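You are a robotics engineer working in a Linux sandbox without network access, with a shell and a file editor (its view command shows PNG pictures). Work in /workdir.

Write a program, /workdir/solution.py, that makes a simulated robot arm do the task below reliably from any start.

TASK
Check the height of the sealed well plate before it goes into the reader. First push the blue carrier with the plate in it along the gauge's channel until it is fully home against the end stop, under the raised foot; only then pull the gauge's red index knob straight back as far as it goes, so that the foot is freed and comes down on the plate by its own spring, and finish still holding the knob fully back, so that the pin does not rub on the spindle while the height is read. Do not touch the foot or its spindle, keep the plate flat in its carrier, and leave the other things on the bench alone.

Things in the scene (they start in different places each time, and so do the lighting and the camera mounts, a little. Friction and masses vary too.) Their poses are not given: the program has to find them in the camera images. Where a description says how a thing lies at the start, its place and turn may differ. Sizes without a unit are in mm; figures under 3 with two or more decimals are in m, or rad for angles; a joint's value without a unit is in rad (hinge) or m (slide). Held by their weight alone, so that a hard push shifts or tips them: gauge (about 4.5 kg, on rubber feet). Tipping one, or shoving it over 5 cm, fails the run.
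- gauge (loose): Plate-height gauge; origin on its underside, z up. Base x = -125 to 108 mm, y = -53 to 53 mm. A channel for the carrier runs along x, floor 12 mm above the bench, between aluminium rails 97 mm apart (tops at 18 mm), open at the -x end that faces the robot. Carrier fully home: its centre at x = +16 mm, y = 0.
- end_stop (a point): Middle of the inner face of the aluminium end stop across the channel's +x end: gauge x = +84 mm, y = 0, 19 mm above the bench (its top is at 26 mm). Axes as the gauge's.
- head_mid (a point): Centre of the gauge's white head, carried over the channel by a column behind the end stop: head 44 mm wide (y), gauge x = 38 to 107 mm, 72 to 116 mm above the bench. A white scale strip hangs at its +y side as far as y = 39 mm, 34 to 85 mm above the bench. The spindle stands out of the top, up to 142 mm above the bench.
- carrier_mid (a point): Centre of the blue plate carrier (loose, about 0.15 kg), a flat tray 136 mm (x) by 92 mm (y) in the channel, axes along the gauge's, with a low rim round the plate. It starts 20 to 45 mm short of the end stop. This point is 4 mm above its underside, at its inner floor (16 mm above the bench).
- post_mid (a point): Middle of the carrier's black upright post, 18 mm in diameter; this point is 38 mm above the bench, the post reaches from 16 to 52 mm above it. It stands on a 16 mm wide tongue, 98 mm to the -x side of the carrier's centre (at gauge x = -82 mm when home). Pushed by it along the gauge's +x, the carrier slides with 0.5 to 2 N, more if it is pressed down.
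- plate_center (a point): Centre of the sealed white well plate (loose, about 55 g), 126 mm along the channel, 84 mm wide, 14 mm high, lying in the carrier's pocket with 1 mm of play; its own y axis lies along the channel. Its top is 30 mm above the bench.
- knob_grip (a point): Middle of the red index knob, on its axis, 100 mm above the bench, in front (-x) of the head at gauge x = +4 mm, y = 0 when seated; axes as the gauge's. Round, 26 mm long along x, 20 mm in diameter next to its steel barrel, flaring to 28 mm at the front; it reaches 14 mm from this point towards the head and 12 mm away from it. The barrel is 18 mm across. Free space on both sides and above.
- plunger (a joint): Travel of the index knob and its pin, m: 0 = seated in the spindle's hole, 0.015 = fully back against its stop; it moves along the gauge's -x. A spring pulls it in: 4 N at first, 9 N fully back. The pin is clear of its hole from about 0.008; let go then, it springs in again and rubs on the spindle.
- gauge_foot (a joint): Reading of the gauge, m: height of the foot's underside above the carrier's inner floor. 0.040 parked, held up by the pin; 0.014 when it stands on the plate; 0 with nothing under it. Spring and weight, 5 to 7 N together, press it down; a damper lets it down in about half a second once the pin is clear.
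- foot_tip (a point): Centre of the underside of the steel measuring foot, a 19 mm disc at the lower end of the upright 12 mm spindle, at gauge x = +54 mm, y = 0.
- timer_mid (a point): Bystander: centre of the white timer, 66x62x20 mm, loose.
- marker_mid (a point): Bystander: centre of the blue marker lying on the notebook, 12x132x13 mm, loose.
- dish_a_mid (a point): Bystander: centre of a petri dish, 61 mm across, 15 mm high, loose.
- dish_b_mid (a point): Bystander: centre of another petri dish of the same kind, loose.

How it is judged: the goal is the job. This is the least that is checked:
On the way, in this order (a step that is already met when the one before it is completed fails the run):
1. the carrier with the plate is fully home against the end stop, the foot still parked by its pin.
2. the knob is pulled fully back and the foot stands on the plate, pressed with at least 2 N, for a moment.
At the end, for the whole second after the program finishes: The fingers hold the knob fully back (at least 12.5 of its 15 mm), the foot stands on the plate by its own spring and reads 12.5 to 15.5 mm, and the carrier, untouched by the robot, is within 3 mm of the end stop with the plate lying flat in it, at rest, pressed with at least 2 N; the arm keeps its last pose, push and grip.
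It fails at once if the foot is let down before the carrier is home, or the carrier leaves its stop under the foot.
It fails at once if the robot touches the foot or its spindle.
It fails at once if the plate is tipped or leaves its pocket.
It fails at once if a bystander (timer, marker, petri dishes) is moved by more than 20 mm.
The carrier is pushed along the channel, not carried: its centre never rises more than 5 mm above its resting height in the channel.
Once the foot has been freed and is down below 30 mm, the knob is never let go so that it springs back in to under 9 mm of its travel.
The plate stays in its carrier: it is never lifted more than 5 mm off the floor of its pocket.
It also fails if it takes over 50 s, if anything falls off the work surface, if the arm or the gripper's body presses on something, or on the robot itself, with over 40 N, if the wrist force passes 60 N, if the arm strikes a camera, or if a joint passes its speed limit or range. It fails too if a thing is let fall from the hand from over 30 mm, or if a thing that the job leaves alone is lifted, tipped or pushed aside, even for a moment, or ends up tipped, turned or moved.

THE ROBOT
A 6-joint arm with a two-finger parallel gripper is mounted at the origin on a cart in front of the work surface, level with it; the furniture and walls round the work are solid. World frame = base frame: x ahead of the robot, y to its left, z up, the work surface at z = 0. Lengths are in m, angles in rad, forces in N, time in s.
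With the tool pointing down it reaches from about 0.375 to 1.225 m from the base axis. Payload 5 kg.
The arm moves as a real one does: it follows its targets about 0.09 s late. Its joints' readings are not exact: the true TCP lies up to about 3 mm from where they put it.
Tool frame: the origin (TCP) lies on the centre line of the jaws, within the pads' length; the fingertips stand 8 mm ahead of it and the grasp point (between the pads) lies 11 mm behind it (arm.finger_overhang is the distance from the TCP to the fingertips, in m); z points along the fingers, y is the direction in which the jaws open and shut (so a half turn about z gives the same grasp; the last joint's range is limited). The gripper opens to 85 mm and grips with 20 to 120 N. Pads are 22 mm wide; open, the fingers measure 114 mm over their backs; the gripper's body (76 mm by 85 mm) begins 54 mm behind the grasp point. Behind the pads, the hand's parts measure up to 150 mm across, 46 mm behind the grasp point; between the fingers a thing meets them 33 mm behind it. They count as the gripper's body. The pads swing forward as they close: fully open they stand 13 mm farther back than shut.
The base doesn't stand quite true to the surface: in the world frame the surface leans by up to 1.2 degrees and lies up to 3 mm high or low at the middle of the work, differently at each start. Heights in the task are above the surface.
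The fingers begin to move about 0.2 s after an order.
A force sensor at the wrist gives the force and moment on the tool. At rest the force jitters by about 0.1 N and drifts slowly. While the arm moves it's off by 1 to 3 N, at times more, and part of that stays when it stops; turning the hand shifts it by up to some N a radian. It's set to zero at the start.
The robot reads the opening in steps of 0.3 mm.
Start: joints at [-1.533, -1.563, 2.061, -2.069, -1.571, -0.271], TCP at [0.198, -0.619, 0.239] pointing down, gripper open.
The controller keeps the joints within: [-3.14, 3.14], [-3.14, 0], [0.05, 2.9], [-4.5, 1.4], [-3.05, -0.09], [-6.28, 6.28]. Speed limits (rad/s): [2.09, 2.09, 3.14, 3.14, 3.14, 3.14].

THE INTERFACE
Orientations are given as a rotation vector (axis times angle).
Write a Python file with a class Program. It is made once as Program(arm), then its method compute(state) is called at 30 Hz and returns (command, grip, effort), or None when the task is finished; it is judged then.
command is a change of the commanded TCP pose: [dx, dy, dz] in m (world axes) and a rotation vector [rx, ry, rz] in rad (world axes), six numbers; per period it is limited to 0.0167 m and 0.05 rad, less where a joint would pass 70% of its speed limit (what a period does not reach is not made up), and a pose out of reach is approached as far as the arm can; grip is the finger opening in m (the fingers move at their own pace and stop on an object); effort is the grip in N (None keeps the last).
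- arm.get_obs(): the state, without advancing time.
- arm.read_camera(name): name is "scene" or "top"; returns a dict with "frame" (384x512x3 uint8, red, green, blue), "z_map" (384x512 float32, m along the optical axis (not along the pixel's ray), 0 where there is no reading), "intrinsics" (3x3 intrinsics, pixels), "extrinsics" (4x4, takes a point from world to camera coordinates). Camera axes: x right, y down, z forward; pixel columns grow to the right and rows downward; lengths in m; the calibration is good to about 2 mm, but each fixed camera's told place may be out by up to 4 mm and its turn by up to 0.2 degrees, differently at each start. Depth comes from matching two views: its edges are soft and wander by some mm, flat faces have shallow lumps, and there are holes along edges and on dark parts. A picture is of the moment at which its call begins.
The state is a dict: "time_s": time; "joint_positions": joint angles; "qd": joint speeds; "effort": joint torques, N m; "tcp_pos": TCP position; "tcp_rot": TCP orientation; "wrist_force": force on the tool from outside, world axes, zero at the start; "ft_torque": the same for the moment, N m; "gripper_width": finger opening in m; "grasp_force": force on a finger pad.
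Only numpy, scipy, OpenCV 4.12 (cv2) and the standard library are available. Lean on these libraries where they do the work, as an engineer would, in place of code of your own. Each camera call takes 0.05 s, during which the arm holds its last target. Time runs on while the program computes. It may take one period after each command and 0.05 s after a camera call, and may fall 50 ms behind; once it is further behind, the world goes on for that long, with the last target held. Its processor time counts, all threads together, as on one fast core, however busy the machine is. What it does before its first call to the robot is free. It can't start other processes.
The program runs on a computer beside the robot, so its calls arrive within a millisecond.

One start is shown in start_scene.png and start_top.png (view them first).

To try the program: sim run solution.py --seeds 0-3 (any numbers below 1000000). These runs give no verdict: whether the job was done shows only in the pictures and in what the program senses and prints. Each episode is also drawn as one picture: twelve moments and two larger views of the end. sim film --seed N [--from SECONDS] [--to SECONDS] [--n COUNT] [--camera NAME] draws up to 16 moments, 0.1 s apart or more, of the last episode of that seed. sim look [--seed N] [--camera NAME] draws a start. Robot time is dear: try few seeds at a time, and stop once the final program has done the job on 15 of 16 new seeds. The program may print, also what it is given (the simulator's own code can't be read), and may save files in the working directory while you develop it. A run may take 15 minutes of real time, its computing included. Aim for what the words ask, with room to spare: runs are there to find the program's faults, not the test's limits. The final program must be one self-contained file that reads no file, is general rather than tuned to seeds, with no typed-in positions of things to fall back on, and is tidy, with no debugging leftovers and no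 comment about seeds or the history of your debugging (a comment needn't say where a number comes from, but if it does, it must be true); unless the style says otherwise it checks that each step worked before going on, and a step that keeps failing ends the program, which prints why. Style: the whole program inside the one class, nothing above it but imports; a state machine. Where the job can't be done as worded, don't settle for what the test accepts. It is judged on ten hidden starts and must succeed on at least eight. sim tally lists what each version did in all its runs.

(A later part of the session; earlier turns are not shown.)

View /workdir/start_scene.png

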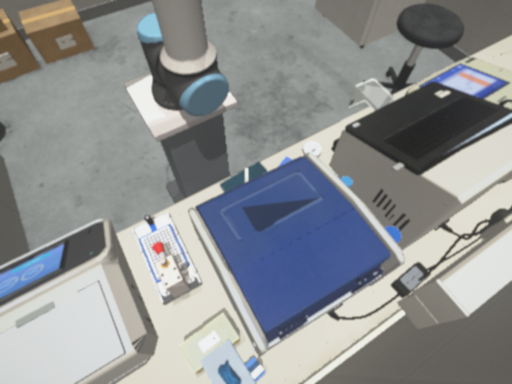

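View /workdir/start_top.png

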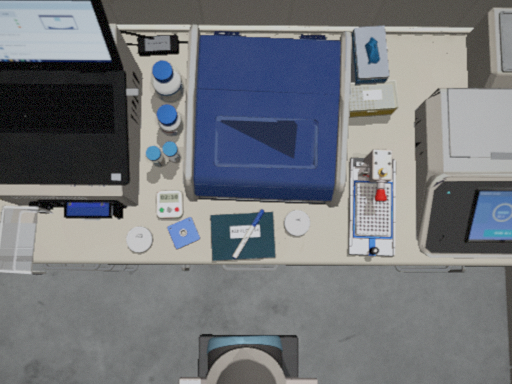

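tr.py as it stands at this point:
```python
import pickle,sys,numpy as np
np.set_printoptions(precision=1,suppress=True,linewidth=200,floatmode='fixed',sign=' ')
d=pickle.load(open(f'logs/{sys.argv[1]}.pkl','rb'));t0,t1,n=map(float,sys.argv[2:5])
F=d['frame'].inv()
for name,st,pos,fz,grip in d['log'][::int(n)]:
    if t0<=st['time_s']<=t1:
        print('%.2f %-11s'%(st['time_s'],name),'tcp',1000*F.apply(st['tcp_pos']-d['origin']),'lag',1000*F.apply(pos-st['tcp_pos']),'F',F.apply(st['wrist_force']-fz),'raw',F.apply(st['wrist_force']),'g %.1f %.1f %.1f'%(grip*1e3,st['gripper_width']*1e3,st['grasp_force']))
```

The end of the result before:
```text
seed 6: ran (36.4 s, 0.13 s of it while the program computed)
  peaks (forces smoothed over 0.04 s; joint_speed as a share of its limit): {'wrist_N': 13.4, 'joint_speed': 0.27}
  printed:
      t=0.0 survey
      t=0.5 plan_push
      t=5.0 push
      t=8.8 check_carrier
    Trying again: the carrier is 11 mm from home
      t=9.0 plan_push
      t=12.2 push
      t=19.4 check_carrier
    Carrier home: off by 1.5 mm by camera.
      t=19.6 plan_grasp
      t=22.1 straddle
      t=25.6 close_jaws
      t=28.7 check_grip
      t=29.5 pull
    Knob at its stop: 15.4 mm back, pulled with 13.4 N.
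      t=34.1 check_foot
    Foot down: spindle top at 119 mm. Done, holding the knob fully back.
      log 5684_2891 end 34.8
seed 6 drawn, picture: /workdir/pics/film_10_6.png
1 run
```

```bash
cd /workdir; python3 tr.py 5684_2891 12 16.5 9 | cut -c1-150; python3 tr.py 5684_2891 22 30 5 | cut -c1-150; cat solution.py
```

```text
12.28 push        tcp [-128.2   12.1   37.5] lag [ 2.9 -0.1  0.0] F [-0.0 -0.3 -0.1] raw [-0.6 -0.5 -0.1] g 6.0 5.8 0.0
12.58 push        tcp [-120.9   12.0   37.6] lag [ 2.4  0.0 -0.0] F [ 0.3 -0.3 -0.0] raw [-0.3 -0.5 -0.0] g 6.0 5.8 0.0
12.88 push        tcp [-116.0   12.0   37.5] lag [ 1.1  0.0 -0.0] F [-0.3  0.0  0.1] raw [-0.9 -0.2  0.1] g 6.0 5.8 0.0
13.18 push        tcp [-113.7   12.0   37.5] lag [ 0.5 -0.0  0.0] F [ 0.1  0.0 -0.2] raw [-0.5 -0.1 -0.2] g 6.0 5.8 0.0
13.48 push        tcp [-112.5   12.0   37.5] lag [ 0.5 -0.0  0.0] F [-0.5  0.1  0.0] raw [-1.1 -0.1  0.0] g 6.0 5.8 0.2
13.78 push        tcp [-111.4   12.0   37.5] lag [ 0.5 -0.0  0.1] F [-0.4 -0.2  0.1] raw [-1.0 -0.3  0.1] g 6.0 5.8 0.2
14.08 push        tcp [-110.1   12.0   37.5] lag [ 0.5  0.0  0.0] F [-0.5 -0.2 -0.2] raw [-1.0 -0.4 -0.2] g 6.0 5.8 0.2
14.38 push        tcp [-108.9   12.0   37.5] lag [ 0.5 -0.0  0.0] F [-0.5 -0.0  0.0] raw [-1.1 -0.2  0.0] g 6.0 5.8 0.2
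14.68 push        tcp [-107.7   11.9   37.5] lag [ 0.5  0.0 -0.0] F [-0.3 -0.1  0.2] raw [-0.9 -0.3  0.2] g 6.0 5.8 0.2
14.98 push        tcp [-106.5   12.0   37.5] lag [ 0.5  0.0  0.0] F [-0.5 -0.1  0.1] raw [-1.1 -0.2  0.1] g 6.0 5.8 0.2
15.28 push        tcp [-105.4   12.0   37.5] lag [ 0.5 -0.0  0.0] F [-0.4  0.2 -0.0] raw [-1.0 -0.0 -0.0] g 6.0 5.8 0.2
15.58 push        tcp [-104.2   12.0   37.5] lag [ 0.5 -0.0  0.1] F [-1.5  0.3  0.2] raw [-2.0  0.1  0.2] g 6.0 5.8 0.7
15.88 push        tcp [-103.5   12.2   37.3] lag [ 0.5 -0.2  0.4] F [-6.8  0.6  2.8] raw [-7.3  0.4  2.9] g 6.0 5.8 3.5
16.18 push        tcp [-103.4   12.2   37.4] lag [ 0.5 -0.2  0.4] F [-6.8  0.5  2.0] raw [-7.4  0.3  2.0] g 6.0 5.8 3.5
16.48 push        tcp [-103.4   12.2   37.5] lag [ 0.5 -0.2  0.4] F [-7.1  0.3  1.3] raw [-7.7  0.1  1.3] g 6.0 5.8 3.5
22.07 follow_path tcp [-15.5   0.0 133.7] lag [-0.0 -0.0  0.0] F [-0.1  0.1 -0.0] raw [-0.6  0.0 -0.1] g 44.0 43.9 0.0
22.23 straddle    tcp [-14.8   0.0 132.7] lag [ 1.4 -0.0 -2.5] F [-0.3  0.0  0.2] raw [-0.8  0.0  0.1] g 44.0 43.9 0.0
22.40 straddle    tcp [-12.8  -0.0 129.2] lag [ 1.5  0.0 -2.6] F [-0.1 -0.0 -0.4] raw [-0.6 -0.0 -0.5] g 44.0 43.9 0.0
22.57 straddle    tcp [-10.7   0.0 125.5] lag [ 1.5 -0.0 -2.6] F [-0.1 -0.1 -0.0] raw [-0.6 -0.1 -0.1] g 44.0 43.9 0.0
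22.73 straddle    tcp [ -8.6   0.0 121.9] lag [ 1.5 -0.0 -2.6] F [-0.0  0.2 -0.1] raw [-0.5  0.2 -0.1] g 44.0 43.9 0.0
22.90 straddle    tcp [ -6.5  -0.0 118.3] lag [ 1.5  0.0 -2.6] F [-0.0  0.3  0.1] raw [-0.5  0.3  0.0] g 44.0 43.9 0.0
23.07 straddle    tcp [ -4.5   0.0 114.7] lag [ 1.5 -0.0 -2.6] F [-0.1 -0.3  0.0] raw [-0.6 -0.3 -0.0] g 44.0 43.9 0.0
23.23 straddle    tcp [ -2.4   0.0 111.1] lag [ 1.5 -0.0 -2.6] F [-1.8  0.4  3.3] raw [-2.3  0.4  3.3] g 44.0 43.9 1.5
23.40 straddle    tcp [ -0.7   0.5 108.1] lag [-0.0 -0.2  0.1] F [-5.1  6.7  8.5] raw [-5.6  6.7  8.4] g 44.0 43.9 4.4
23.57 straddle    tcp [ -0.7   0.7 108.4] lag [-0.3 -0.0  0.2] F [-1.7  4.3  4.3] raw [-2.2  4.3  4.3] g 44.0 43.9 2.6
23.73 straddle    tcp [ -0.9   1.0 108.6] lag [ 0.7 -0.2 -1.4] F [ 0.1  2.3  1.5] raw [-0.4  2.3  1.5] g 44.0 43.9 1.4
23.90 straddle    tcp [   0.2    1.0  106.9] lag [-0.1 -0.0 -0.2] F [-2.7  4.0  5.7] raw [-3.2  4.0  5.6] g 44.0 43.9 2.7
24.07 straddle    tcp [   0.2    1.3  107.0] lag [-0.2 -0.0  0.1] F [-1.1  2.8  4.0] raw [-1.6  2.7  4.0] g 44.0 43.9 1.8
24.23 straddle    tcp [   0.4    1.4  106.7] lag [ 0.8 -0.1 -1.7] F [-1.9  2.4  3.6] raw [-2.4  2.3  3.6] g 44.0 43.9 1.7
24.40 straddle    tcp [   1.1    1.6  105.2] lag [-0.1 -0.1  0.1] F [-0.7  3.3  3.2] raw [-1.2  3.3  3.2] g 44.0 43.9 1.7
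24.57 straddle    tcp [   1.4    1.7  104.8] lag [ 0.8 -0.1 -1.7] F [-1.2  2.8  2.9] raw [-1.7  2.7  2.9] g 44.0 43.9 1.5
24.73 straddle    tcp [   2.5    1.8  102.7] lag [ 1.3 -0.1 -2.4] F [-1.5  2.2  2.3] raw [-2.0  2.2  2.3] g 44.0 43.9 1.2
24.90 straddle    tcp [  4.5   1.8  99.3] lag [ 1.5 -0.1 -2.6] F [-0.7  2.5  2.1] raw [-1.2  2.5  2.0] g 44.0 43.9 1.3
25.07 straddle    tcp [  6.5   1.8  95.7] lag [ 1.5 -0.2 -2.6] F [-1.1  3.0  2.4] raw [-1.6  3.0  2.3] g 44.0 43.9 1.3
25.23 straddle    tcp [  8.0   1.9  93.0] lag [ 1.2 -0.2 -2.0] F [-1.4  2.5  2.2] raw [-1.9  2.5  2.2] g 44.0 43.9 1.2
25.40 straddle    tcp [  9.4   1.9  90.6] lag [ 0.1 -0.2 -0.2] F [-0.8  2.5  1.8] raw [-1.3  2.5  1.8] g 44.0 43.9 1.2
25.57 straddle    tcp [  9.5   1.9  90.4] lag [-0.0 -0.2  0.0] F [-1.0  2.8  2.3] raw [-1.5  2.8  2.3] g 44.0 43.9 1.3
25.73 close_jaws  tcp [  9.5   2.1  90.5] lag [-0.0  0.1  0.0] F [-0.8  1.8  1.6] raw [-1.3  1.7  1.5] g 42.3 43.9 0.9
25.90 close_jaws  tcp [  9.5   2.4  90.5] lag [-0.0  0.1 -0.0] F [-1.5  2.9  2.5] raw [-2.0  2.9  2.4] g 40.7 43.2 1.4
26.07 close_jaws  tcp [  9.5   3.0  90.4] lag [ 0.0  0.1  0.1] F [-2.9  5.0  4.5] raw [-3.4  5.0  4.5] g 40.0 41.5 2.6
26.23 close_jaws  tcp [  9.5   3.7  90.4] lag [ 0.0  0.3  0.0] F [-2.0  4.0  3.5] raw [-2.5  4.0  3.5] g 40.0 40.1 2.0
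26.40 close_jaws  tcp [  9.5   4.2  90.5] lag [-0.0  0.1 -0.0] F [-0.0  0.4  0.3] raw [-0.5  0.4  0.2] g 38.3 40.1 0.3
26.57 close_jaws  tcp [  9.5   4.4  90.5] lag [-0.0 -0.0  0.0] F [-0.8  2.3  1.8] raw [-1.3  2.3  1.8] g 36.7 39.1 1.2
26.73 close_jaws  tcp [  9.5   4.9  90.4] lag [-0.0  0.2  0.0] F [-2.6  5.3  4.4] raw [-3.1  5.3  4.4] g 36.0 37.4 2.7
26.90 close_jaws  tcp [  9.5   5.7  90.5] lag [ 0.0  0.3  0.0] F [-2.3  4.0  3.7] raw [-2.8  4.0  3.7] g 36.0 36.0 2.0
27.07 close_jaws  tcp [  9.5   6.2  90.5] lag [-0.0  0.1 -0.0] F [-0.2  0.3  0.5] raw [-0.7  0.2  0.4] g 34.3 36.0 0.2
27.23 close_jaws  tcp [  9.5   6.4  90.5] lag [-0.0 -0.0  0.0] F [-0.9  2.2  1.8] raw [-1.4  2.2  1.7] g 32.7 35.0 1.3
27.40 close_jaws  tcp [  9.5   6.9  90.4] lag [ 0.0  0.1  0.1] F [-2.5  5.4  4.2] raw [-3.0  5.4  4.2] g 32.0 33.3 2.8
27.57 close_jaws  tcp [  9.5   7.7  90.4] lag [ 0.0  0.3  0.0] F [-2.2  4.2  3.6] raw [-2.7  4.2  3.5] g 32.0 31.9 2.1
27.73 close_jaws  tcp [  9.5   8.2  90.4] lag [ 0.0  0.1  0.0] F [-0.2  0.3  0.4] raw [-0.7  0.3  0.4] g 30.3 31.9 0.2
27.90 close_jaws  tcp [  9.5   8.4  90.4] lag [-0.0 -0.0  0.0] F [-0.9  2.2  1.6] raw [-1.4  2.2  1.6] g 28.7 31.2 1.2
28.07 close_jaws  tcp [  9.5   8.9  90.4] lag [ 0.0  0.2  0.1] F [-2.1  5.4  3.8] raw [-2.6  5.4  3.7] g 28.0 29.5 2.7
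28.23 close_jaws  tcp [  9.5   9.7  90.4] lag [ 0.0  0.3  0.1] F [-2.2  4.0  3.4] raw [-2.7  4.0  3.3] g 28.0 28.1 2.1
28.40 close_jaws  tcp [  9.5  10.2  90.5] lag [-0.0  0.1  0.0] F [-0.0  0.5  0.5] raw [-0.5  0.4  0.5] g 26.3 28.1 0.2
28.57 close_jaws  tcp [  9.5  10.4  90.5] lag [-0.0 -0.0 -0.0] F [-1.4  0.2  1.4] raw [-1.9  0.2  1.4] g 24.7 27.1 6.8
28.73 check_grip  tcp [  9.5  10.3  90.5] lag [-0.0  0.0 -0.0] F [-3.8  0.2  3.5] raw [-4.3  0.1  3.4] g 0.0 26.1 30.6
28.90 check_grip  tcp [  9.5  10.4  90.6] lag [ 0.0 -0.0  0.0] F [-3.8 -0.0  3.2] raw [-4.3 -0.0  3.2] g 0.0 25.7 38.9
29.07 check_grip  tcp [  9.5  10.3  90.6] lag [ 0.0  0.0  0.1] F [-2.8 -0.2  1.7] raw [-3.3 -0.2  1.7] g 0.0 25.7 39.0
29.23 check_grip  tcp [  9.4  10.3  90.6] lag [ 0.1 -0.0  0.1] F [-2.3 -0.5  1.2] raw [-2.8 -0.5  1.2] g 0.0 25.7 39.1
29.40 check_grip  tcp [  9.5  10.3  90.7] lag [ 0.0 -0.0  0.1] F [-2.0 -0.4  0.7] raw [-2.5 -0.4  0.6] g 0.0 25.7 39.1
29.57 pull        tcp [  9.4  10.4  90.6] lag [-0.4 -0.1  0.2] F [-1.8 -0.5  0.5] raw [-2.3 -0.5  0.5] g 0.0 25.7 39.1
29.73 pull        tcp [  8.9  10.3  90.9] lag [-1.2  0.0 -0.2] F [ 8.3 -0.6 -4.8] raw [ 7.8 -0.6 -4.8] g 0.0 25.7 39.7
29.90 pull        tcp [  7.6  10.2  90.9] lag [-1.3  0.0 -0.3] F [ 8.1  0.2 -3.4] raw [ 7.6  0.2 -3.4] g 0.0 25.7 39.8
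import cv2
import numpy as np
from scipy import ndimage
from scipy.optimize import least_squares
from scipy.spatial.transform import Rotation


class Program:
    """Pushes the carrier home, then pulls the index knob back and holds it there.

    A state machine: each state is a method that runs once per period and moves the
    commanded pose. Lengths are in m, forces in N; "local" means in the gauge's frame.
    """

    DT = 1 / 30
    CAMERAS = ("top", "scene")
    MAX_TRIES = 3
    TIME_LIMIT = 48.0

    # The gauge and the carrier.
    KNOB = np.array([0.004, 0.0, 0.100])
    KNOB_STROKE = 0.015
    KNOB_WIDTHS = (0.017, 0.030)
    HEAD_X, HEAD_HALF, HEAD_TOP = 0.0725, (0.0345, 0.022), 0.116
    SPINDLE_X, SPINDLE_TOP = 0.054, 0.142
    KEEP_OUT = np.array([[0.038, -0.022, 0.0], [0.107, 0.039, SPINDLE_TOP]])  # head, scale, spindle, foot
    CARRIER_HOME = 0.016
    RIM_HALF, RIM_HEIGHT = (0.066, 0.044), 0.021
    POST_BEHIND, POST_RADIUS = 0.098, 0.009

    # The hand.
    GRASP_BEHIND_TCP = 0.011
    PAD_HALF_WIDTH = 0.011
    PUSH_OPENING, KNOB_OPENING = 0.006, 0.044
    GRIP_FORCE = 40.0

    # Motions and forces.
    PUSH_HEIGHT = 0.032
    PUSH_FORCE = 8.0
    PULL_FORCE = 14.0
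    BUMP_FORCE = 15.0
    GIVE = 0.0002  # m/s per N of force error; more than this rings against a hard stop

    # The obstacle map round the gauge.
    VOXEL = 0.005
    GRID_LOW, GRID_SHAPE = np.array([-0.30, -0.26, 0.0]), (90, 105, 70)

    class Failure(Exception):
        """Ends the program; its message says why."""

    def __init__(self, arm):
        self.arm = arm
        self.obs = arm.get_obs()
        self.pos = np.array(self.obs["tcp_pos"])
        self.rot = Rotation.from_rotvec(self.obs["tcp_rot"])
        self.grip, self.effort = self.obs["gripper_width"], 20.0
        self.forces = []
        self.force_zero = np.zeros(3)
        self.knob_opening = self.KNOB_OPENING
        self.tries = {}
        self.enter(self.survey)

    # ------------------------------------------------------------ state machine

    def compute(self, state):
        self.obs = state
        self.forces = self.forces[-5:] + [np.array(state["wrist_force"])]
        pos, rot = self.pos.copy(), self.rot
        self.ticks += 1
        try:
            if state["time_s"] > self.TIME_LIMIT:
                raise self.Failure("out of time")
            self.state()
        except self.Failure as why:
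            print(f"Stopped in '{self.state.__name__}': {why}")
            return None
        if self.state is None:
            return None
        command = np.r_[self.pos - pos, (self.rot * rot.inv()).as_rotvec()]
        return command, self.grip, self.effort

    def enter(self, state):
        self.state, self.ticks, self.steady = state, 0, 0
        self.entry_pos = np.array(self.obs["tcp_pos"])

    def retry(self, step, why):
        """Counts a failed try of a step, and gives up after too many."""
        self.tries[step] = self.tries.get(step, 0) + 1
        if self.tries[step] >= self.MAX_TRIES:
            raise self.Failure(f"{why} ({self.MAX_TRIES} tries)")
        print(f"Trying again: {why}")

    def holds(self, condition, seconds):
        """True once the condition has been met for that long without a break."""
        self.steady = self.steady + 1 if condition else 0
        return self.steady * self.DT >= seconds

    def force(self):
        return np.mean(self.forces[-2:], axis=0) - self.force_zero

    def moved(self, direction):
        """How far the TCP has gone along a direction since the state began."""
        return (self.obs["tcp_pos"] - self.entry_pos) @ direction

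    def go(self, legs, then):
        """Runs through legs of (position, rotation, mean speed), then enters a state."""
        self.path, self.after_path = [], then
        pos, rot = self.pos, self.rot
        for goal, goal_rot, speed in legs:
            turn = (goal_rot * rot.inv()).as_rotvec()
            seconds = max(np.linalg.norm(goal - pos) / speed, np.linalg.norm(turn) / 0.7, 0.4)
            for t in np.linspace(0, 1, int(seconds / self.DT) + 2)[1:]:
                s = t * t * (3 - 2 * t)
                self.path.append((pos + s * (goal - pos), Rotation.from_rotvec(s * turn) * rot))
            pos, rot = goal, goal_rot
        self.enter(self.follow_path)

    # ------------------------------------------------------------------- states

    def follow_path(self):
        """Plays a free-space path, settles, and zeroes the force reading at its end."""
        if np.linalg.norm(self.force()) > self.BUMP_FORCE:
            raise self.Failure(f"the hand ran into something ({self.force().round(1)} N)")
        if self.path:
            self.pos, self.rot = self.path.pop(0)
        elif self.holds(True, 0.4):
            if np.linalg.norm(self.obs["tcp_pos"] - self.pos) > 0.003:
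                raise self.Failure("the arm did not reach its pose")
            self.force_zero = np.mean(self.forces, axis=0)
            self.enter(self.after_path)

    def survey(self):
        """Finds the gauge with both cameras, whose errors partly cancel in the mean."""
        views = [self.look(name) for name in self.CAMERAS]
        sights = [sight for sight in map(self.find_gauge, views) if sight]
        if not sights:
            return self.retry("survey", "no camera shows the gauge and its carrier")
        self.origin = np.mean([s["origin"] for s in sights], axis=0)
        self.frame = Rotation.concatenate([s["frame"] for s in sights]).mean()
        self.axis = self.frame.apply([1.0, 0.0, 0.0])
        self.carrier_x = np.mean([s["carrier_x"] for s in sights])
        self.sights = sights
        self.map_obstacles(np.vstack([s["surfaces"] for s in sights]))
        self.enter(self.plan_push)

    def plan_push(self):
        """The hand leans back, so that the front edge of its fingertips meets the post low down."""
        behind = self.POST_BEHIND + self.POST_RADIUS
        start = np.array([self.carrier_x - behind - 0.015, 0.0, self.PUSH_HEIGHT])
        end = np.array([self.CARRIER_HOME - behind, 0.0, self.PUSH_HEIGHT])
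        hover = np.array([start[0], 0.0, self.safe_height])

        def route(tool):
            return np.array([hover, start, end]) - tool.apply([self.PAD_HALF_WIDTH, 0, self.arm.finger_overhang])

        self.push_rot, (self.push_hover, self.push_start, self.push_end) = self.choose_tilt(
            route, pitches=(12,), opening=self.PUSH_OPENING)
        self.grip = self.PUSH_OPENING
        raised = np.r_[self.pos[:2], self.push_hover[2]]
        self.go([(raised, self.rot, 0.15), (self.push_hover, self.push_rot, 0.25),
                 (self.push_start, self.push_rot, 0.14)], self.push)

    def push(self):
        """Slides the carrier along, slowly near home, until the end stop pushes back."""
        resistance = -self.force() @ self.axis
        self.short_by_touch = (self.push_end - self.obs["tcp_pos"]) @ self.axis
        if resistance < 0.5 * self.PUSH_FORCE:
            speed = np.clip(2.0 * (self.short_by_touch - 0.008), 0.004, 0.025)
        else:
            speed = self.GIVE * (self.PUSH_FORCE - resistance)
        self.pos = self.pos + speed * self.DT * self.axis
        self.relieve_side_load()
        stopped = self.holds(resistance > self.PUSH_FORCE - 1.0, 0.4)
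        if stopped or self.short_by_touch < -0.012:
            self.go([(self.push_start, self.push_rot, 0.05), (self.push_hover, self.push_rot, 0.18)],
                    self.check_carrier)

    def check_carrier(self):
        """Confirms from above that the carrier is home; goes by touch if the arm hides it."""
        sight = self.find_gauge(self.look("top"))
        felt_home = abs(self.short_by_touch) < 0.008
        if sight:
            self.carrier_x = sight["carrier_x"]
        short = self.CARRIER_HOME - self.carrier_x if sight else self.short_by_touch
        if not (abs(short) < 0.004 if sight else felt_home):
            self.retry("push", f"the carrier is {1000 * short:.0f} mm from home")
            return self.enter(self.plan_push)
        print(f"Carrier home: off by {1000 * short:.1f} mm by {'camera' if sight else 'touch'}.")
        if felt_home:
            # Touch places the gauge along its channel better than the cameras do.
            self.origin = self.origin - self.short_by_touch * self.axis
        self.enter(self.plan_grasp)

    def plan_grasp(self):
        """The jaws straddle the knob, the hand leaning away from the head and spindle."""
        def route(tool):
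            ahead = tool.apply([0.0, 0.0, 1.0])
            grasp = self.KNOB + self.GRASP_BEHIND_TCP * ahead
            standoff = grasp - 0.05 * ahead
            hover = np.r_[standoff[:2], self.safe_height]
            return np.array([hover, standoff, grasp, grasp - [self.KNOB_STROKE, 0, 0]])

        self.grip, self.effort = self.knob_opening, 20.0
        rot, (hover, self.standoff, self.grasp_pos, _) = self.choose_tilt(
            route, pitches=range(20, 46, 5), opening=self.knob_opening)
        self.go([(hover, rot, 0.15), (self.standoff, rot, 0.12)], self.straddle)

    def straddle(self):
        """Advances along the fingers, giving way sideways if one of them brushes the knob."""
        _, side, ahead = self.rot.as_matrix().T
        force = self.force()
        to_go = (self.grasp_pos - self.pos) @ ahead
        if np.linalg.norm(force) < 4.0:
            self.pos = self.pos + min(to_go, 0.025 * self.DT) * ahead
        else:
            self.pos = self.pos + 2 * self.GIVE * self.DT * (force @ side * side + force @ ahead * ahead)
        if self.holds(to_go < 1e-4 and np.linalg.norm(force) < 4.0, 0.3):
            self.enter(self.close_jaws)
        elif self.ticks * self.DT > 4.5:
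            self.regrasp("the fingers did not get round the knob")

    def close_jaws(self):
        """Shuts the jaws slowly while the hand gives way sideways, to centre on the knob."""
        side = self.rot.apply([0.0, 1.0, 0.0])
        load = self.force() @ side
        self.pos = self.pos + np.clip(5 * self.GIVE * load, -0.008, 0.008) * self.DT * side
        if abs(load) < 4.0:
            self.grip = max(self.grip - 0.010 * self.DT, 0.0)
        if self.holds(self.obs["grasp_force"] > 12.0, 0.1):
            self.grip, self.effort = 0.0, self.GRIP_FORCE
            self.enter(self.check_grip)
        elif self.obs["gripper_width"] < self.KNOB_WIDTHS[0] or self.ticks * self.DT > 7.0:
            self.regrasp("the jaws did not find the knob")

    def check_grip(self):
        self.relieve_side_load()
        if self.ticks * self.DT < 0.8:
            return
        if self.knob_is_held():
            self.enter(self.pull)
        else:
            self.regrasp("the grip is not on the knob")

    def regrasp(self, why):
        """Lets go of the still seated knob and backs out, to come in again with wider jaws."""
        self.retry("grasp", why)
        self.knob_opening += 0.006
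        self.grip = self.knob_opening
        hover = np.r_[self.standoff[:2], self.push_hover[2]]
        self.go([(self.pos, self.rot, 0.1), (self.standoff, self.rot, 0.04), (hover, self.rot, 0.15)],
                self.plan_grasp)

    def pull(self):
        """Draws the knob back, creeping over the last part, until its stop takes the load."""
        tension = self.force() @ self.axis
        travel = self.moved(-self.axis)
        if travel < self.KNOB_STROKE - 0.003 and tension < self.PULL_FORCE:
            speed = 0.008
        elif travel < self.KNOB_STROKE - 0.0015:
            speed = self.GIVE * (self.PULL_FORCE + 6.0 - tension)
        else:
            speed = self.GIVE * (self.PULL_FORCE - tension)
        self.pos = self.pos - speed * self.DT * self.axis
        self.relieve_side_load()
        if self.holds(travel > self.KNOB_STROKE - 0.0015 and abs(tension - self.PULL_FORCE) < 1.0, 0.5):
            print(f"Knob at its stop: {1000 * travel:.1f} mm back, pulled with {tension:.1f} N.")
            self.enter(self.check_foot)
        elif travel > self.KNOB_STROKE + 0.006 or not self.knob_is_held():
            raise self.Failure("the knob slipped in the fingers, or the gauge moved")
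        elif self.ticks * self.DT > 10.0:
            raise self.Failure(f"the knob stuck after {1000 * travel:.0f} mm")

    def check_foot(self):
        """With the foot on the plate, the spindle's top has sunk to the level of the head's."""
        if not self.holds(True, 0.7):
            return
        self.steady = 0
        tops = []
        for sight in self.sights:
            points = self.look(sight["camera"])["points"].reshape(-1, 3)
            tops.append(self.spindle_top(sight["frame"].inv().apply(points - sight["origin"])))
        if min(tops) > (self.HEAD_TOP + self.SPINDLE_TOP) / 2:
            return self.retry("foot", "the foot is not seen to have come down")
        if not self.knob_is_held() or self.force() @ self.axis < self.PULL_FORCE - 3.0:
            raise self.Failure("the knob is no longer held against its stop")
        print(f"Foot down: spindle top at {1000 * min(tops):.0f} mm. Done, holding the knob fully back.")
        self.enter(None)

    def relieve_side_load(self):
        force = self.force()
        self.pos = self.pos + self.GIVE * self.DT * (force - force @ self.axis * self.axis)

    def knob_is_held(self):
        low, high = self.KNOB_WIDTHS
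        return low < self.obs["gripper_width"] < high and self.obs["grasp_force"] > 0.5 * self.GRIP_FORCE

    # --------------------------------------------------------------- perception

    def look(self, name):
        """Averages a few pictures; gives colours, pixel rays and points in the world."""
        shots = [self.arm.read_camera(name) for _ in range(3)]
        depths = np.array([shot["z_map"] for shot in shots])
        depth = np.where((depths > 0).all(axis=0), depths.mean(axis=0), np.nan)
        to_world = np.linalg.inv(shots[0]["extrinsics"])
        v, u = np.indices(depth.shape)
        rays = np.dstack([u, v, np.ones_like(u)]) @ (to_world[:3, :3] @ np.linalg.inv(shots[0]["intrinsics"])).T
        eye = to_world[:3, 3]
        return {"camera": name, "rgb": np.mean([shot["frame"] for shot in shots], axis=0),
                "eye": eye, "rays": rays, "points": eye + rays * depth[..., None],
                "smooth": np.hypot(*np.gradient(depth)) < 0.012}

    def find_gauge(self, view):
        """The gauge's pose and the carrier's place in one view, or None."""
        points = view["points"]
        red, green, blue = np.moveaxis(view["rgb"], 2, 0)

        # The knob is the largest red patch at about the knob's height.
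        count, labels = cv2.connectedComponents((red - np.maximum(green, blue) > 0.3 * (red + 20)).astype(np.uint8))
        at_height = (abs(points[..., 2] - self.KNOB[2]) < 0.03) & (labels > 0)
        votes = np.bincount(labels[at_height], minlength=count)
        if votes.max() < 25:
            return None
        knob_mask = labels == votes.argmax()
        on_bench, up = self.fit_bench(points, np.nanmedian(points[knob_mask], axis=0))
        heights = (points - on_bench) @ up

        def project(mask, height):
            rays = view["rays"][mask]
            return view["eye"] + rays * ((height - (view["eye"] - on_bench) @ up) / (rays @ up))[:, None]

        knob = project(knob_mask, self.KNOB[2]).mean(axis=0)
        nearby = np.linalg.norm(points[..., :2] - knob[:2], axis=2) < 0.16

        # The head's flat top gives a first heading, the carrier's blue rim a finer one.
        top = points[nearby & view["smooth"] & (abs(heights - self.HEAD_TOP) < 0.006)] - knob
        yaws = np.radians(np.arange(-180, 180))
        along = top[:, :2] @ [np.cos(yaws), np.sin(yaws)] + self.KNOB[0]
        across = top[:, :2] @ [-np.sin(yaws), np.cos(yaws)]
        inside = ((abs(along - self.HEAD_X) < self.HEAD_HALF[0]) & (abs(across) < self.HEAD_HALF[1])).sum(axis=0)
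        if inside.max() < 100:
            return None
        origin, frame = self.gauge_pose(knob, up, yaws[inside.argmax()])
        blueness = (blue - red) / (blue + 20)
        rim_mask = nearby & (blueness > 0.2) & (heights > 0.005) & (heights < 0.04)
        rim = frame.inv().apply(project(rim_mask, self.RIM_HEIGHT) - origin)
        in_channel = abs(rim[:, 1]) < 0.065
        carrier = self.fit_carrier(rim[in_channel, :2], blueness[rim_mask][in_channel])
        if carrier is None:
            return None
        centre = origin + frame.apply([carrier[0], carrier[1], self.RIM_HEIGHT])
        origin, frame = self.gauge_pose(knob, up, yaws[inside.argmax()] + carrier[2])

        local = frame.inv().apply(points.reshape(-1, 3) - origin)
        return {"camera": view["camera"], "origin": origin, "frame": frame,
                "carrier_x": frame.inv().apply(centre - origin)[0],
                "surfaces": local[view["smooth"].ravel()]}

    @staticmethod
    def fit_bench(points, near):
        """A point on the bench below `near`, and the bench's normal."""
        low = points[(np.linalg.norm(points[..., :2] - near[:2], axis=2) < 0.25) & (abs(points[..., 2]) < 0.025)]
        terms = np.c_[low[:, :2] - near[:2], np.ones(len(low))]
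        plane = np.array([0.0, 0.0, np.percentile(low[:, 2], 30)])
        for band in (0.008, 0.006, 0.004, 0.003, 0.003, 0.003):
            keep = abs(low[:, 2] - terms @ plane) < band
            plane = np.linalg.lstsq(terms[keep], low[keep, 2], rcond=None)[0]
        up = np.array([-plane[0], -plane[1], 1.0])
        return np.r_[near[:2], plane[2]], up / np.linalg.norm(up)

    def gauge_pose(self, knob, up, yaw):
        frame = Rotation.align_vectors([up], [[0.0, 0.0, 1.0]])[0] * Rotation.from_euler("z", yaw)
        return knob - frame.apply(self.KNOB), frame

    def fit_carrier(self, rim, weights):
        """Fits the outline of rim and tongue to blue points; gives (x, y, turn) or None."""
        def misfit(pose):
            cos, sin = np.cos(pose[2]), np.sin(pose[2])
            x, y = (rim - pose[:2]) @ [cos, sin], (rim - pose[:2]) @ [-sin, cos]
            off_rim = np.maximum(abs(x) - self.RIM_HALF[0], abs(y) - self.RIM_HALF[1])
            on_tongue = (x < -self.RIM_HALF[0] - 0.006) & (abs(y) < 0.015)
            return weights * np.where(on_tongue, y, off_rim)

        if len(rim) < 60:
            return None
        fits = [least_squares(misfit, [self.CARRIER_HOME - gap, 0.0, 0.0], loss="soft_l1", f_scale=0.001)
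                for gap in (0.0, 0.02, 0.04)]
        best = min(fits, key=lambda fit: fit.cost)
        return best.x if np.median(abs(best.fun / weights)) < 0.003 else None

    def spindle_top(self, local):
        """Height of whatever stands highest on the head round the spindle's axis; inf if hidden."""
        heights = local[np.hypot(local[:, 0] - self.SPINDLE_X, local[:, 1]) < 0.010, 2]
        heights = np.sort(heights[(heights > 0.10) & (heights < 0.16)])
        return heights[-3] if len(heights) > 10 else np.inf

    # ----------------------------------------------------------------- planning

    def map_obstacles(self, local):
        """Distance to the things round the gauge, each taken as solid down to the bench."""
        x, y, z = local.T
        gauge = (x > -0.15) & (x < 0.12) & (abs(y) < 0.06) & (z < 0.155)
        cells = np.round((local[~gauge & (z > 0.025)] - self.GRID_LOW) / self.VOXEL).astype(int)
        cells = cells[((cells >= 0) & (cells < self.GRID_SHAPE)).all(axis=1)]
        tops = np.full(self.GRID_SHAPE[:2], -1)
        np.maximum.at(tops, (cells[:, 0], cells[:, 1]), cells[:, 2])
        low, high = np.round((self.KEEP_OUT - self.GRID_LOW) / self.VOXEL).astype(int)
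        tops[low[0]:high[0] + 1, low[1]:high[1] + 1] = high[2]
        free = np.arange(self.GRID_SHAPE[2]) > tops[..., None]
        self.distance = ndimage.distance_transform_edt(free) * self.VOXEL
        self.safe_height = max(tops.max() * self.VOXEL, 0.15) + 0.04

    def hand_points(self, opening):
        """Points on the outside of the fingers, linkage, body and wrist, in the tool frame."""
        half = opening / 2
        # Rows: z, half size along x, half size along y.
        outline = np.array([(0.007, 0.011, half + 0.012), (-0.015, 0.011, half + 0.015),
                            (-0.030, 0.014, half + 0.022), (-0.045, 0.014, half + 0.033),
                            (-0.090, 0.014, 0.068), (-0.105, 0.014, 0.055)])
        sections = np.vstack([np.linspace(a, b, 4) for a, b in zip(outline, outline[1:])])
        points = [(i * half_x, j * half_y, z) for z, half_x, half_y in sections
                  for i in (-1, 1) for j in (-1, 1)]
        angles = np.linspace(0, 2 * np.pi, 16, endpoint=False)
        for z in np.arange(-0.065, -0.33, -0.02):
            radius = 0.043 if z > -0.15 else 0.050 if z > -0.22 else 0.060
            points += [(radius * np.cos(a), radius * np.sin(a), z) for a in angles]
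        return np.array(points)

    def choose_tilt(self, route, pitches, opening):
        """The hand's rotation that keeps clear of obstacles, and its route, in the world.

        `route` gives the local TCP waypoints for a local tool rotation. The hand leans back
        by one of `pitches` (degrees) and sideways by no more than clearance calls for.
        """
        hand = self.hand_points(opening)
        down = Rotation.from_euler("x", np.pi)
        options = []
        for pitch in pitches:
            for roll in range(-45, 46, 5):
                tool = Rotation.from_euler("yx", [-pitch, roll], degrees=True) * down
                stops = route(tool)
                path = np.vstack([np.linspace(a, b, 8) for a, b in zip(stops, stops[1:])])
                cells = (path[:, None] + tool.apply(hand) - self.GRID_LOW).reshape(-1, 3) / self.VOXEL
                clearance = ndimage.map_coordinates(self.distance, cells.T, order=1, mode="nearest").min()
                score = min(clearance, 0.03) - 0.0001 * (abs(roll) + pitch)
                options.append((score, clearance, tool, stops))
        _, clearance, tool, stops = max(options, key=lambda option: option[0])
        if clearance < 0.003:
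            raise self.Failure("there is no room for the hand beside the gauge")
        twins = [self.frame * tool * Rotation.from_euler("z", turn) for turn in (0.0, np.pi)]
        return min(twins, key=lambda r: (r * self.rot.inv()).magnitude()), self.origin + self.frame.apply(stops)
```

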